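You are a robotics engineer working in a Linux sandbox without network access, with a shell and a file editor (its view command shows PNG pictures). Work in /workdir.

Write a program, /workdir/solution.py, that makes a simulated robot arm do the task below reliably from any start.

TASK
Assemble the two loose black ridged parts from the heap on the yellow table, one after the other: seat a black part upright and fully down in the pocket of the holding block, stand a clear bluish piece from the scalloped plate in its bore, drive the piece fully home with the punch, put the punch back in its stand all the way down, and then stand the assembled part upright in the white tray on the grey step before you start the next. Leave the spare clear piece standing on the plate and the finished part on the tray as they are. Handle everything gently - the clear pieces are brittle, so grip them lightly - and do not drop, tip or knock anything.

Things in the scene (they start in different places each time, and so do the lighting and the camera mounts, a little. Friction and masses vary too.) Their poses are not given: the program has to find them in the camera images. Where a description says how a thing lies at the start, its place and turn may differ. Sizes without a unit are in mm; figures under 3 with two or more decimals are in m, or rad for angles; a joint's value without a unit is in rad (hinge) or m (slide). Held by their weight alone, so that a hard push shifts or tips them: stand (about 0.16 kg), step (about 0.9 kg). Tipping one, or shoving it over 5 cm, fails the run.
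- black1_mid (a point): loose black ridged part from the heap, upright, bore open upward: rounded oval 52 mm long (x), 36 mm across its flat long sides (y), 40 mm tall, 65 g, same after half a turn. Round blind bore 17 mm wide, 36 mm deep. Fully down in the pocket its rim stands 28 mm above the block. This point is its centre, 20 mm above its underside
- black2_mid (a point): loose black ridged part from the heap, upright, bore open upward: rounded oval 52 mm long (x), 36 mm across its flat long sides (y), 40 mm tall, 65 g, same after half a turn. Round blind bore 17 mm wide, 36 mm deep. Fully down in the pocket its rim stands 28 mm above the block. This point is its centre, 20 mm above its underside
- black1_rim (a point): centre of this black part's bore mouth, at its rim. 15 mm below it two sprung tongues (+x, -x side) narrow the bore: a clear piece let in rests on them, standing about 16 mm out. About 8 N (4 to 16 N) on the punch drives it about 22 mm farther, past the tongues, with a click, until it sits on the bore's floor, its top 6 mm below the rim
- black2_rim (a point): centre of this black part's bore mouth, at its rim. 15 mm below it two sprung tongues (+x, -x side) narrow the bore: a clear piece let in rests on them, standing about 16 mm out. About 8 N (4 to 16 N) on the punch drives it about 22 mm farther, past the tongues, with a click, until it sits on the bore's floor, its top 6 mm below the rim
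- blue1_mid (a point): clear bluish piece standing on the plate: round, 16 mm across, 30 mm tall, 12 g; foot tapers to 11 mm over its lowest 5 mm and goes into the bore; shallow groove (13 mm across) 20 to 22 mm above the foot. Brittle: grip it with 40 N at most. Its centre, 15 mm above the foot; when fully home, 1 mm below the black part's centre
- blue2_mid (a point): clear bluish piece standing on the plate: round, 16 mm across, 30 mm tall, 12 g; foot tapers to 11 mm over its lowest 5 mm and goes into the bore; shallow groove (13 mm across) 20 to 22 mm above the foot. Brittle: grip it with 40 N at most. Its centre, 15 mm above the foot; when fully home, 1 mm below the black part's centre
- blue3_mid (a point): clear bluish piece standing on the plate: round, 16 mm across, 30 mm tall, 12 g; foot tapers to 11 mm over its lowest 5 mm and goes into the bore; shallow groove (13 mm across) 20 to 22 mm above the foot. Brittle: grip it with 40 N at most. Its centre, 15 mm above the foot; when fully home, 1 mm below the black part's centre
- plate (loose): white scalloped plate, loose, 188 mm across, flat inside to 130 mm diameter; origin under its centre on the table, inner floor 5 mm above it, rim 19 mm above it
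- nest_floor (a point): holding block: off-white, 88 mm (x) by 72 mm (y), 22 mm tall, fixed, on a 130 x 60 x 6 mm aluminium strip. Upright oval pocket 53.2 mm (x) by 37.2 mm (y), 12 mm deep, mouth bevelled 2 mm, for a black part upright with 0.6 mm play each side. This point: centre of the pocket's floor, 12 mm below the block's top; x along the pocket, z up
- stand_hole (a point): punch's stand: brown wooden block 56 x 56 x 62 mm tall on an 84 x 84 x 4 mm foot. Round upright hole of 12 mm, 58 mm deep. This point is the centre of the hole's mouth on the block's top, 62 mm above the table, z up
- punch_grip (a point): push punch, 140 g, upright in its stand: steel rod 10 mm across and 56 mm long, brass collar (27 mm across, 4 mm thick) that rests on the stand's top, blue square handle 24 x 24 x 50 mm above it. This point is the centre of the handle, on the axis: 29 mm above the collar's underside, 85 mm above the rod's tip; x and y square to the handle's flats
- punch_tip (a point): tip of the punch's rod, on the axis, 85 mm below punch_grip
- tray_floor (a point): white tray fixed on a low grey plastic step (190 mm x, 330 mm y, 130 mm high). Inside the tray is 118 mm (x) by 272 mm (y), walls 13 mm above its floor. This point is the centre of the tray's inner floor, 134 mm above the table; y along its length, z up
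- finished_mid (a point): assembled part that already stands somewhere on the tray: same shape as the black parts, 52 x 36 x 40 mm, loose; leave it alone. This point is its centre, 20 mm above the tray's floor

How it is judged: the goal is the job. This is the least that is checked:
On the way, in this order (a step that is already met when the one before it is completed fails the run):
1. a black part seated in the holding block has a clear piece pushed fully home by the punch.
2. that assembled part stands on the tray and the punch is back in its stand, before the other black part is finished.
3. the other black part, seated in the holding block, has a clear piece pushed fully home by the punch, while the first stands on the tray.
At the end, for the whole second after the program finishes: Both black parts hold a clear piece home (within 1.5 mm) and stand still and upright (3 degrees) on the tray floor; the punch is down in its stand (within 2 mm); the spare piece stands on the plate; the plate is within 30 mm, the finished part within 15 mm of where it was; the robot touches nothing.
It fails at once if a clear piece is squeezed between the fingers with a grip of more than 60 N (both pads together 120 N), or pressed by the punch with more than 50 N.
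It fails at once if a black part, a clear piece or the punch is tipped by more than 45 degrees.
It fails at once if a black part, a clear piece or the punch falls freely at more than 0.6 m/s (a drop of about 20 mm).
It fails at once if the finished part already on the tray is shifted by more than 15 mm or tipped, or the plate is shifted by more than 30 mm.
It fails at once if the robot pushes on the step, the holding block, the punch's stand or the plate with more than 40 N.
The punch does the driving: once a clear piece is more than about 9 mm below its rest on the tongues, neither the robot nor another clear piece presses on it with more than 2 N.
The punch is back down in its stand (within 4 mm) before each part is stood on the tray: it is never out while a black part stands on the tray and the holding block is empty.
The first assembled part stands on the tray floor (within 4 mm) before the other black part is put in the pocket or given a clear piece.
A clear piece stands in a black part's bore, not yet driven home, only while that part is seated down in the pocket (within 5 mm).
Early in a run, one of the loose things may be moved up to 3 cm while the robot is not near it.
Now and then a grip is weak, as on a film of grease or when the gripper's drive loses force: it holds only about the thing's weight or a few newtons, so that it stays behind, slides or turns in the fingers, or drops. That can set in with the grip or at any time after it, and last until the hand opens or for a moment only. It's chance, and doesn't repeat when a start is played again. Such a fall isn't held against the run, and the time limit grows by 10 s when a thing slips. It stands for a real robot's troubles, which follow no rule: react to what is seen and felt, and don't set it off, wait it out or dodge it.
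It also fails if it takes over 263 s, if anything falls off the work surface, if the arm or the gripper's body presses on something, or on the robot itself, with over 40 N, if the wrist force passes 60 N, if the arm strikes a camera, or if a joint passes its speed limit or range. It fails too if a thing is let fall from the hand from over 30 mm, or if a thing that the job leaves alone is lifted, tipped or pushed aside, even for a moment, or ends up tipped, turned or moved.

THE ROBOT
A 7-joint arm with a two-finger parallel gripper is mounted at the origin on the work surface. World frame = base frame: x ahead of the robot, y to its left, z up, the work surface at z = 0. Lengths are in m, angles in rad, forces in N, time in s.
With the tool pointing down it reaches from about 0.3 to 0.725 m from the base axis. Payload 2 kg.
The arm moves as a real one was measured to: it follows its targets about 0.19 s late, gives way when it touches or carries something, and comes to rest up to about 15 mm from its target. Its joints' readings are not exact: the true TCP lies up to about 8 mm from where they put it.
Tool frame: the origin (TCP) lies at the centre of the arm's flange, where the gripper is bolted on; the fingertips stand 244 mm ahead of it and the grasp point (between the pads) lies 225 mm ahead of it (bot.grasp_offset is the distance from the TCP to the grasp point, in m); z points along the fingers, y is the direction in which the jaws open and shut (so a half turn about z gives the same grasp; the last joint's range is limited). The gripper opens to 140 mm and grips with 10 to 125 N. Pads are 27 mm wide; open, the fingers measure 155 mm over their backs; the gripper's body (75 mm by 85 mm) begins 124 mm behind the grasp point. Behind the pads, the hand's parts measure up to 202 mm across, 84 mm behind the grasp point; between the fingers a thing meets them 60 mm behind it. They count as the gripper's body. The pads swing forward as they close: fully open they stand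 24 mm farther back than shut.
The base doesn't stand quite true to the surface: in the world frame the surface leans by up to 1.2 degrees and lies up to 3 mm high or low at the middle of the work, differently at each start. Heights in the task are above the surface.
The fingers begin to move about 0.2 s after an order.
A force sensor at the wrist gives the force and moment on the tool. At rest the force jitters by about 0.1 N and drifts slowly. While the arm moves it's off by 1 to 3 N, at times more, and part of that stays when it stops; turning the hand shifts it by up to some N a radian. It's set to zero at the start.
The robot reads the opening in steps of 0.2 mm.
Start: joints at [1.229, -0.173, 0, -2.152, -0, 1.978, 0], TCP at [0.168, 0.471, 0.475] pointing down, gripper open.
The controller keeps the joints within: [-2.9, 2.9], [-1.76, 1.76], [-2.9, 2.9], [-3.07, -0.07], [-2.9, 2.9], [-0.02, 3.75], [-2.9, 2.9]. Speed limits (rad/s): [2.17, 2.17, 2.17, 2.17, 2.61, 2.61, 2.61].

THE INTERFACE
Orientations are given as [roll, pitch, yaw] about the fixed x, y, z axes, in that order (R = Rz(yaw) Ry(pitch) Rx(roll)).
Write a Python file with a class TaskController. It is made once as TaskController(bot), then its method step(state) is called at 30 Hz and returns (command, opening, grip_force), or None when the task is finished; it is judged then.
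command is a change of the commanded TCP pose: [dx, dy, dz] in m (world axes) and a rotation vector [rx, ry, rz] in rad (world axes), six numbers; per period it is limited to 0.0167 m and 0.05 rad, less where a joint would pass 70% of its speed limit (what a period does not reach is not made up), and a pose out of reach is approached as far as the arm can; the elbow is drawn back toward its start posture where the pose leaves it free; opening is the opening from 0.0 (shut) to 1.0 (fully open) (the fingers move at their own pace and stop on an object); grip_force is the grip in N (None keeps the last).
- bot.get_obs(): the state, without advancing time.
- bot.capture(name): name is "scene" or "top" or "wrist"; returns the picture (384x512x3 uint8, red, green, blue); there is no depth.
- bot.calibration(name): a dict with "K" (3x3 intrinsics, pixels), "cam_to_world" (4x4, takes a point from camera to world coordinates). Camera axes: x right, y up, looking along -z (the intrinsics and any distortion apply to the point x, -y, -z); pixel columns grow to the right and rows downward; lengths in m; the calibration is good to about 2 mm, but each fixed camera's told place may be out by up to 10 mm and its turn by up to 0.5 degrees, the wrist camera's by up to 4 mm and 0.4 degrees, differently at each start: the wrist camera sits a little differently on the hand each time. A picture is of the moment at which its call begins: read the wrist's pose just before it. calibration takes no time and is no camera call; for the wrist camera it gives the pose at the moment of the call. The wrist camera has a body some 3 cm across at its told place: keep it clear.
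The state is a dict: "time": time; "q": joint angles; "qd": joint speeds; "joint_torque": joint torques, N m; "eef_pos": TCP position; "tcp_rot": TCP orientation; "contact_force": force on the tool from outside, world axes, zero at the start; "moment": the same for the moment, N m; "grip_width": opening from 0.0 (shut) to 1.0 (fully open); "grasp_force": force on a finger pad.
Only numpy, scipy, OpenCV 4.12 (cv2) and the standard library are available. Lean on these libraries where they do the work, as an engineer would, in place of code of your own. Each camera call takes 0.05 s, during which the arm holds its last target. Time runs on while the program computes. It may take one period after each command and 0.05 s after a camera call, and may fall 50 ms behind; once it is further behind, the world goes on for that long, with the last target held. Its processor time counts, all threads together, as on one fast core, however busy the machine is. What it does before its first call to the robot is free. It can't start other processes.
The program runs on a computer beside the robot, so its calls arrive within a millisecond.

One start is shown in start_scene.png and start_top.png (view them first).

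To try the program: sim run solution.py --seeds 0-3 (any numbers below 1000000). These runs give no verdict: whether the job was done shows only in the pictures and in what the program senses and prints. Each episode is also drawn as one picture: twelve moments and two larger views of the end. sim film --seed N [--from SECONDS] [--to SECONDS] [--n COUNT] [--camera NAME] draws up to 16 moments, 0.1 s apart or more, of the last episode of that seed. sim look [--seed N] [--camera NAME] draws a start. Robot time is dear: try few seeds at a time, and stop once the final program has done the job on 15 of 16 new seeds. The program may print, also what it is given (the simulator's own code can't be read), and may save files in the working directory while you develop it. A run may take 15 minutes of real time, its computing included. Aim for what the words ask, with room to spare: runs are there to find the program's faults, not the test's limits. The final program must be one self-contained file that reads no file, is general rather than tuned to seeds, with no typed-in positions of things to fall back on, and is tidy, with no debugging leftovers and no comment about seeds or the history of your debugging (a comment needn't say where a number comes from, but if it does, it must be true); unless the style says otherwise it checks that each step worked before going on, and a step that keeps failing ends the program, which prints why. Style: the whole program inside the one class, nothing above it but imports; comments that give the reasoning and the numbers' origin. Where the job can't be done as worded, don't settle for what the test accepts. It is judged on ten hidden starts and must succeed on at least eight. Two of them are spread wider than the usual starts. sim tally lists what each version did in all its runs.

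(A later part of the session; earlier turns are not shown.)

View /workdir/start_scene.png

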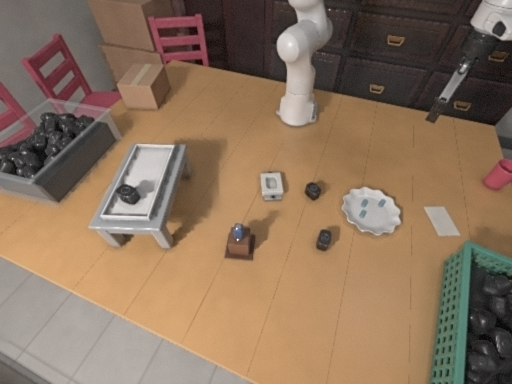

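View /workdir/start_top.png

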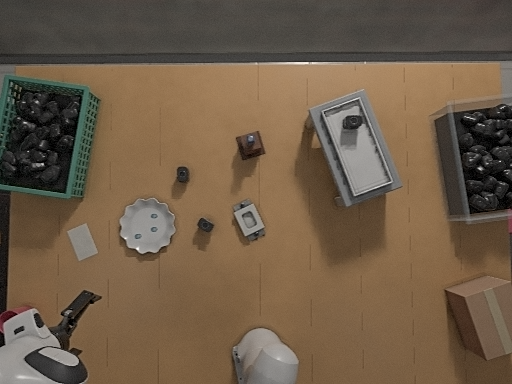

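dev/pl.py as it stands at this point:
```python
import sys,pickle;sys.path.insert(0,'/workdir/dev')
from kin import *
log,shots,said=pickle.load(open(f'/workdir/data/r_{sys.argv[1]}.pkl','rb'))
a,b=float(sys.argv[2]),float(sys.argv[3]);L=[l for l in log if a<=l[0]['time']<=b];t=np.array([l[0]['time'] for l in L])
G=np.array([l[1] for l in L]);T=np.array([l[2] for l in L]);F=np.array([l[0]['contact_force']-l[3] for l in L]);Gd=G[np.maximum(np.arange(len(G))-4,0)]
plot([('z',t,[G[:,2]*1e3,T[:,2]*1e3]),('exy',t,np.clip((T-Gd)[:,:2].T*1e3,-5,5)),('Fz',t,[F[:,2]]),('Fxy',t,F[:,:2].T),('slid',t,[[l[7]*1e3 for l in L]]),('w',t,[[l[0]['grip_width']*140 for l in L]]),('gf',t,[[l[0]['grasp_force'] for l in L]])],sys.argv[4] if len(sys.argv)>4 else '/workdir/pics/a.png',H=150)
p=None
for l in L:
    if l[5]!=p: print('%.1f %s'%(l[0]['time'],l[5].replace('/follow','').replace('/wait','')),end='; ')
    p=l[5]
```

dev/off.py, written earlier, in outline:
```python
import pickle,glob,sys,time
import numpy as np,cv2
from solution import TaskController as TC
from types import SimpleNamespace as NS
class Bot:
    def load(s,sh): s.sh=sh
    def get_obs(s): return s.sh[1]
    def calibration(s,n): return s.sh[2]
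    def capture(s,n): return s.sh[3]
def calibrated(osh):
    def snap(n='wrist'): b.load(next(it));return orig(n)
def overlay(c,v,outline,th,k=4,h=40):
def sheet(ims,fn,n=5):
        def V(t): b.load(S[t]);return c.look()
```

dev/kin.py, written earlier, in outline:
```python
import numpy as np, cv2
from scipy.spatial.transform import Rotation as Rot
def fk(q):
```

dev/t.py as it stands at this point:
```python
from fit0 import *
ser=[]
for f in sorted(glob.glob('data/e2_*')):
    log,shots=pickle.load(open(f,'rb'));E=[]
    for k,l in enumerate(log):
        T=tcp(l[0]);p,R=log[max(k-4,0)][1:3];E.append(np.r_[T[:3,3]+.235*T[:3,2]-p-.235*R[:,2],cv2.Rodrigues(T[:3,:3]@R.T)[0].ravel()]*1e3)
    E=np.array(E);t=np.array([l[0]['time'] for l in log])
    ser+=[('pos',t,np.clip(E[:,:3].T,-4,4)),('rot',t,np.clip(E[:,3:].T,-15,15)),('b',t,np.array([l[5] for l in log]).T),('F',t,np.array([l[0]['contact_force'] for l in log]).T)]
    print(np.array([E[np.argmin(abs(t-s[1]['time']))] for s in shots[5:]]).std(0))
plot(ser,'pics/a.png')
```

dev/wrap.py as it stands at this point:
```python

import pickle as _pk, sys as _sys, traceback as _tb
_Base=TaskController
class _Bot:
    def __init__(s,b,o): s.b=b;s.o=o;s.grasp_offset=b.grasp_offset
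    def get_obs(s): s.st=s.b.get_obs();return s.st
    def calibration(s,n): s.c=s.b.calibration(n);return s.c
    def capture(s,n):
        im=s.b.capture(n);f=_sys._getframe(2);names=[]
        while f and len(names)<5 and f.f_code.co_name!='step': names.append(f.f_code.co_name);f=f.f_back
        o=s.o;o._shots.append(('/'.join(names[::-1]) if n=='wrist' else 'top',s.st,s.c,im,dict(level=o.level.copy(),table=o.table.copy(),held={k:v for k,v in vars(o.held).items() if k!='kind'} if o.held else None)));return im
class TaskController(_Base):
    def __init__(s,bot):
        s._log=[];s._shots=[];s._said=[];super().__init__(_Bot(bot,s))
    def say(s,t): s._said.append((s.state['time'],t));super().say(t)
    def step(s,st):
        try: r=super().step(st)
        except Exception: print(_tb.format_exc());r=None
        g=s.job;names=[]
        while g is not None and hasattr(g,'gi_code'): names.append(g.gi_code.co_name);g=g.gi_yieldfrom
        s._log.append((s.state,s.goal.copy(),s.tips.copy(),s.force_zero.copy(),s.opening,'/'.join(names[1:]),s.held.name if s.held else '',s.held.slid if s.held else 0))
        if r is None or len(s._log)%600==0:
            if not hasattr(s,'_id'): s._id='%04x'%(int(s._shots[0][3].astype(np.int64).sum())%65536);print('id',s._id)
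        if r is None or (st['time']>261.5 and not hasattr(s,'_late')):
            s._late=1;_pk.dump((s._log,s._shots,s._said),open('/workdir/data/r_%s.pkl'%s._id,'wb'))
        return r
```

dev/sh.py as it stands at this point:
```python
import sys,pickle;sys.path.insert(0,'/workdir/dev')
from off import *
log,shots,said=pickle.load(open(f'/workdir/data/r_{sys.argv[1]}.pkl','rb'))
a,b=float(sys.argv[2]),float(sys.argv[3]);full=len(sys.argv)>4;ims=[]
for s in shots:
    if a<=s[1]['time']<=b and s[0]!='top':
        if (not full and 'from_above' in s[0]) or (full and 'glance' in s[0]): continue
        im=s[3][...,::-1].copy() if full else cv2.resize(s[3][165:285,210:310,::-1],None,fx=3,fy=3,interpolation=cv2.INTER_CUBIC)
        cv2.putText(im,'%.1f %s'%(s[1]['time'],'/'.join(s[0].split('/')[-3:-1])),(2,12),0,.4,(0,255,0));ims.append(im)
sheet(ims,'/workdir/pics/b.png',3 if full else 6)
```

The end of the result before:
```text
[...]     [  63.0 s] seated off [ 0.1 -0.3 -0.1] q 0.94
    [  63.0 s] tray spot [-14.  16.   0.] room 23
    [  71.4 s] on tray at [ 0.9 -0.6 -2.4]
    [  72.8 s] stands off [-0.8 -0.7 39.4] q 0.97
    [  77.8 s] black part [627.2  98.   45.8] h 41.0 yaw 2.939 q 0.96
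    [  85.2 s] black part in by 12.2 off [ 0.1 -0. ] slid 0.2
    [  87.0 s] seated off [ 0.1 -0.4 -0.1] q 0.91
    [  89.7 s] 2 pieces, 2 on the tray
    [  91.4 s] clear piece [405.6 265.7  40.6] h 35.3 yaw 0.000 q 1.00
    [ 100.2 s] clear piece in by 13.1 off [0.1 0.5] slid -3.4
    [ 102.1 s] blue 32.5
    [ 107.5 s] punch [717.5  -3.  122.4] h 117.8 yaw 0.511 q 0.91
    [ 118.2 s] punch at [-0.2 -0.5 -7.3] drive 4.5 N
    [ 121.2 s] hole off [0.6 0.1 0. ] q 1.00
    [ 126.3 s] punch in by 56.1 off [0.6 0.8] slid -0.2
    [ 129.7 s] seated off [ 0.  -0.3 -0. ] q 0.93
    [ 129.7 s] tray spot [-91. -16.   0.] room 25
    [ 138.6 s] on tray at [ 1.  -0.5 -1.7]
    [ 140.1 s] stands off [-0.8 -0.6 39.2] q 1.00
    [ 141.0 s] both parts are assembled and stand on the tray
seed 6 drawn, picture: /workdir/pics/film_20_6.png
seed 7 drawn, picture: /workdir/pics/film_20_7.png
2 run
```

```bash
cd /workdir; rm data/r_ea18.pkl data/r_3feb.pkl; python3 - <<'E'
w=open('dev/wrap.py').read()
w=w.replace("s.st,s.c,im,dict(","s.st,s.c,im[150:310,200:320].copy() if names[0]=='glance' or names[1]=='glance' else im,dict(").replace("if n=='wrist' else 'top'","if n=='wrist' else n").replace("while f and len(names)<5 and f.f_code.co_name!='step': names.append(f.f_code.co_name);f=f.f_back","while f and len(names)<5 and f.f_code.co_name!='step': names.append(f.f_code.co_name);f=f.f_back\n        names+=['','']")
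w=w.replace("'/'.join(names[::-1])","'/'.join(names[::-1]).strip('/')")
open('dev/wrap.py','w').write(w)
open('dev/off.py','a').write('''
def load(i):
    log,shots,said=pickle.load(open(f'/workdir/data/r_{i}.pkl','rb'));out=[]
    for s in shots:
        if s[3].shape[0]<384:
            im=np.zeros((384,512,3),np.uint8);im[150:310,200:320]=s[3];s=s[:3]+(im,)+s[4:]
        out.append(s)
    return log,out,said
''')
p=open('dev/sh.py').read().replace("pickle.load(open(f'/workdir/data/r_{sys.argv[1]}.pkl','rb'))","load(sys.argv[1])").replace("split('/')[-3:-1]","split('/')[-2:]");open('dev/sh.py','w').write(p)
E
wc solution.py; grep -c "def " solution.py; grep "def " solution.py | sort | uniq -d
cat > dev/go.sh <<'E'
cd /workdir; cat solution.py dev/wrap.py $2 > dev/run.py; sim run dev/run.py --seeds $1 2>&1 | tee -a dev/all.log > dev/last.log; grep -vE "camera \[|\] (holding block|black part|clear piece|punch) \[|seated off|blue [0-9]|pieces, |stands off|drawn|hole off" dev/last.log
E
bash dev/go.sh 8-11
```

```text
 1155  6518 59882 solution.py
106
seed 8: ran (209.73 s, 0.43 s of it while the program computed)
  peaks (forces smoothed over 0.04 s; joint_speed as a share of its limit): {'wrist_N': 15.55, 'joint_speed': 0.63}
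  printed:
    [  14.2 s] the black part is slipping: 23 N, slid 0 mm
    [  15.5 s] the black part did not come up with the fingers; looking again
    id 2c2f
    [  26.6 s] black part in by 12.1 off [ 0.6 -0.1] slid -0.2
    [  40.3 s] clear piece in by 13.3 off [-0.  -0.2] slid -3.4
    [  58.1 s] punch at [-0.  -0.2 -7.3] drive 4.8 N
    [  65.5 s] punch in by 0.5 off [-4.6  0.2] slid -0.2
    [  68.2 s] punch in by 0.2 off [-4.3  0.1] slid 0.0
    [  71.0 s] punch in by 0.3 off [-4.4  0.2] slid 0.0
    [  73.7 s] punch in by 0.3 off [-4.4  1.1] slid -0.2
    [  76.4 s] punch in by 0.2 off [-4.4 -1. ] slid -0.2
    [  79.4 s] punch in by 0.7 off [-2.1 -0.2] slid 0.0
    [  82.1 s] punch in by 0.2 off [-5.9  0.1] slid 0.0
    [  87.0 s] punch in by 56.1 off [ 0.6 -0.5] slid 0.0
    [  91.5 s] tray spot [-28.  16.   0.] room 16
    [ 101.4 s] on tray at [-2.  -1.9  1.5]
    [ 115.6 s] the black part is slipping: 11 N, slid 0 mm
    [ 116.9 s] the black part did not come up with the fingers; looking again
    [ 134.1 s] black part in by 12.0 off [-0.4 -0.4] slid -0.4
    [ 151.5 s] clear piece in by 15.4 off [-0.  -0.2] slid -2.2
    [ 171.2 s] punch at [-3.3 -0.3 -7.4] drive 7.0 N
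    [ 178.6 s] punch in by 0.3 off [-10.9   0.7] slid 0.0
    [ 181.6 s] punch in by 0.2 off [-10.5   0.7] slid 0.0
    [ 184.3 s] punch in by 0.2 off [-10.3   0.2] slid 0.0
    [ 187.1 s] punch in by 0.3 off [-9.8  2.2] slid 0.0
    [ 189.8 s] punch in by 0.3 off [-10.6  -0.6] slid -0.2
    [ 192.7 s] punch in by 0.1 off [-9.7  1.4] slid 0.0
    [ 195.6 s] punch in by 0.3 off [-9.8  0.4] slid -0.2
    [ 198.5 s] punch in by 0.2 off [-8.6  0.9] slid 0.0
    [ 201.2 s] punch in by 0.1 off [-13.   1.] slid 0.0
    [ 204.4 s] punch in by 0.3 off [-6.   0.9] slid -0.2
    [ 207.7 s] punch in by 0.3 off [-15.4  -0. ] slid 0.0
    [ 208.2 s] stopping: the punch will not go in
seed 9: ran (141.16 s, 0.31 s of it while the program computed)
  peaks (forces smoothed over 0.04 s; joint_speed as a share of its limit): {'wrist_N': 13.72, 'joint_speed': 0.54}
  printed:
    [  17.4 s] black part in by 12.5 off [ 0.4 -0.1] slid -0.6
    id 4cb0
    [  32.2 s] clear piece in by 13.4 off [ 0.1 -0.2] slid -3.2
    [  47.8 s] punch at [ 0.5 -0.4 -8.6] drive 2.5 N
    [  55.8 s] punch in by 56.1 off [ 0.  -0.5] slid 0.4
    [  59.0 s] tray spot [ 98. -16.   0.] room 20
    [  66.7 s] on tray at [ 0.7 -0.2  1.2]
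    [  75.9 s] the black part is slipping: 22 N, slid 0 mm
    [  77.2 s] the black part did not come up with the fingers; looking again
    [  87.9 s] black part in by 12.5 off [ 0.2 -0.1] slid -1.0
    [ 102.0 s] clear piece in by 13.8 off [ 0.  -0.1] slid -3.2
    [ 117.9 s] punch at [ 0.  -0.3 -8.6] drive 4.5 N
    [ 126.4 s] punch in by 56.1 off [ 0.1 -0.3] slid -0.2
    [ 129.7 s] tray spot [-70.   0.   0.] room 30
    [ 137.4 s] on tray at [ 0.8 -0.5  1.1]
    [ 139.7 s] both parts are assembled and stand on the tray
seed 10: ran (146.97 s, 0.38 s of it while the program computed)
  peaks (forces smoothed over 0.04 s; joint_speed as a share of its limit): {'wrist_N': 12.79, 'joint_speed': 0.55}
  printed:
    [  19.6 s] black part in by 10.9 off [ 0.5 -0. ] slid -0.4
    id 7916
    [  34.2 s] clear piece in by 12.5 off [-0.   0.3] slid -3.8
    [  51.2 s] punch at [-0.6  0.2 -6.7] drive 3.5 N
    [  59.4 s] punch in by 56.1 off [0.5 0.4] slid 0.0
    [  63.8 s] tray spot [-21.  16.   0.] room 18
    [  72.4 s] on tray at [ 0.8 -0.8  2. ]
    [  89.5 s] black part in by 10.1 off [0.4 0.2] slid -1.6
    [ 104.3 s] clear piece in by 13.3 off [-0.3  0.4] slid -2.6
    [ 121.2 s] punch at [-0.2  0.3 -7.3] drive 2.9 N
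    [ 129.5 s] punch in by 56.0 off [-1.   0.4] slid 0.0
    [ 133.8 s] tray spot [-98. -16.   0.] room 22
    [ 143.1 s] on tray at [-0.6 -1.   2.5]
    [ 145.4 s] both parts are assembled and stand on the tray
seed 11: ran (178.42 s, 0.43 s of it while the program computed)
  peaks (forces smoothed over 0.04 s; joint_speed as a share of its limit): {'wrist_N': 13.14, 'joint_speed': 0.62}
  printed:
    [  19.0 s] black part in by 11.7 off [0. 0.] slid 0.0
    id 5434
    [  28.5 s] the clear piece is slipping: 10 N, slid 0 mm
    [  29.6 s] the clear piece did not come up with the fingers; looking again
    [  42.2 s] clear piece in by 12.8 off [0.2 0.2] slid -3.6
    [  60.8 s] punch at [ 0.4  0.  -7.2] drive 2.6 N
    [  68.6 s] punch in by 56.1 off [ 0.3 -0.3] slid 0.0
    [  72.0 s] tray spot [21. 16.  0.] room 22
    [  80.0 s] on tray at [ 0.2 -0.4  1.8]
    [  96.2 s] black part in by 12.3 off [-0.2  0.4] slid -0.8
    [ 113.8 s] clear piece in by 13.5 off [0.2 0.2] slid -2.4
    [ 125.3 s] the punch is slipping: 33 N, slid 0 mm
    [ 126.7 s] the punch did not come up with the fingers; looking again
    [ 143.9 s] punch at [ 0.  -0.2 -7.1] drive 4.6 N
    [ 151.1 s] punch in by 0.8 off [-2.8 -0.2] slid 0.0
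    [ 153.9 s] punch in by 0.6 off [-2.8 -0.2] slid 0.0
    [ 159.1 s] punch in by 56.1 off [-2.6 -0.1] slid 0.0
    [ 163.3 s] tray spot [ 98. -16.   0.] room 22
    [ 173.3 s] on tray at [-2.7 -0.7  1. ]
    [ 176.9 s] both parts are assembled and stand on the tray
4 run
```

```bash
cd /workdir; grep -E "seed|punch \[" dev/last.log | head -20; python3 dev/pl.py 2c2f 40 72 | tail -c 1500; cat > dev/t.py <<'E'
from off import *
from kin import plot
log,shots,said=load('2c2f');t=np.array([l[0]['time'] for l in log]);q=np.array([l[0]['q'] for l in log]);G=np.array([l[1] for l in log]);T=np.array([l[2] for l in log]);P=np.array([l[0]['eef_pos'] for l in log])
Gd=G[np.maximum(np.arange(len(G))-4,0)]
plot([('q4',t,[q[:,3]]),('r',t,[np.hypot(P[:,0],P[:,1])]),('z',t,[P[:,2]]),('e',t,np.clip((T-Gd).T*1e3,-15,15)),('qd',t,np.array([l[0]['qd'] for l in log]).T)],'pics/b.png')
E
python3 dev/t.py
```

View /workdir/pics/b.png

```text
seed 8: ran (209.73 s, 0.43 s of it while the program computed)
    [  47.1 s] punch [ 707.  -136.5  118.3] h 116.6 yaw 1.571 q 0.88
    [ 159.3 s] punch [ 708.6 -137.   118.2] h 117.6 yaw 1.592 q 0.89
seed 9: ran (141.16 s, 0.31 s of it while the program computed)
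    [  37.5 s] punch [683.    3.2 116.3] h 115.4 yaw 0.880 q 0.80
    [ 107.5 s] punch [684.2   3.3 116.3] h 117.0 yaw 0.910 q 0.77
seed 10: ran (146.97 s, 0.38 s of it while the program computed)
    [  40.3 s] punch [ 694.2 -161.8  118.1] h 115.3 yaw 0.873 q 0.90
    [ 110.7 s] punch [ 695.5 -162.3  117.5] h 117.1 yaw 0.879 q 0.91
seed 11: ran (178.42 s, 0.43 s of it while the program computed)
    [  50.3 s] punch [ 696.9 -110.5  119.1] h 117.7 yaw 1.335 q 0.89
    [ 122.0 s] punch [ 697.3 -110.6  119.1] h 117.8 yaw 1.325 q 0.92
    [ 133.1 s] punch [ 697.8 -110.6  119.3] h 117.9 yaw 1.319 q 0.93
seed 8 drawn, picture: /workdir/pics/film_24_8.png
seed 9 drawn, picture: /workdir/pics/film_24_9.png
seed 10 drawn, picture: /workdir/pics/film_24_10.png
seed 11 drawn, picture: /workdir/pics/film_24_11.png
t/drive_piece/stow_punch/despite_slip/hover/settle; 61.6 attempt/drive_piece/stow_punch/despite_slip/hover/settle; 62.5 attempt/drive_piece/stow_punch/insert/despite_slip/hover/travel; 63.5 attempt/drive_piece/stow_punch/insert/despite_slip/hover/settle; 63.8 attempt/drive_piece/stow_punch/insert/despite_slip/hover/settle; 64.7 attempt/drive_piece/stow_punch/insert/zero_force; 64.9 attempt/drive_piece/stow_punch/insert/slide; 65.5 attempt/drive_piece/stow_punch/insert/relax; 65.8 attempt/drive_piece/stow_punch/insert/slide; 66.0 attempt/drive_piece/stow_punch/insert/despite_slip/hover/travel; 66.4 attempt/drive_piece/stow_punch/insert/despite_slip/hover/settle; 66.6 attempt/drive_piece/stow_punch/insert/despite_slip/hover/settle; 67.6 attempt/drive_piece/stow_punch/insert/zero_force; 67.8 attempt/drive_piece/stow_punch/insert/slide; 68.2 attempt/drive_piece/stow_punch/insert/relax; 68.5 attempt/drive_piece/stow_punch/insert/slide; 68.7 attempt/drive_piece/stow_punch/insert/despite_slip/hover/travel; 69.1 attempt/drive_piece/stow_punch/insert/despite_slip/hover/settle; 69.3 attempt/drive_piece/stow_punch/insert/despite_slip/hover/settle; 70.2 attempt/drive_piece/stow_punch/insert/zero_force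; 70.4 attempt/drive_piece/stow_punch/insert/slide; 71.0 attempt/drive_piece/stow_punch/insert/relax; 71.2 attempt/drive_piece/stow_punch/insert/slide; 71.5 attempt/drive_piece/stow_punch/insert/despite_slip/hover/travel; 71.8 attempt/drive_piece/stow_punch/insert/despite_slip/hover/settle;
```

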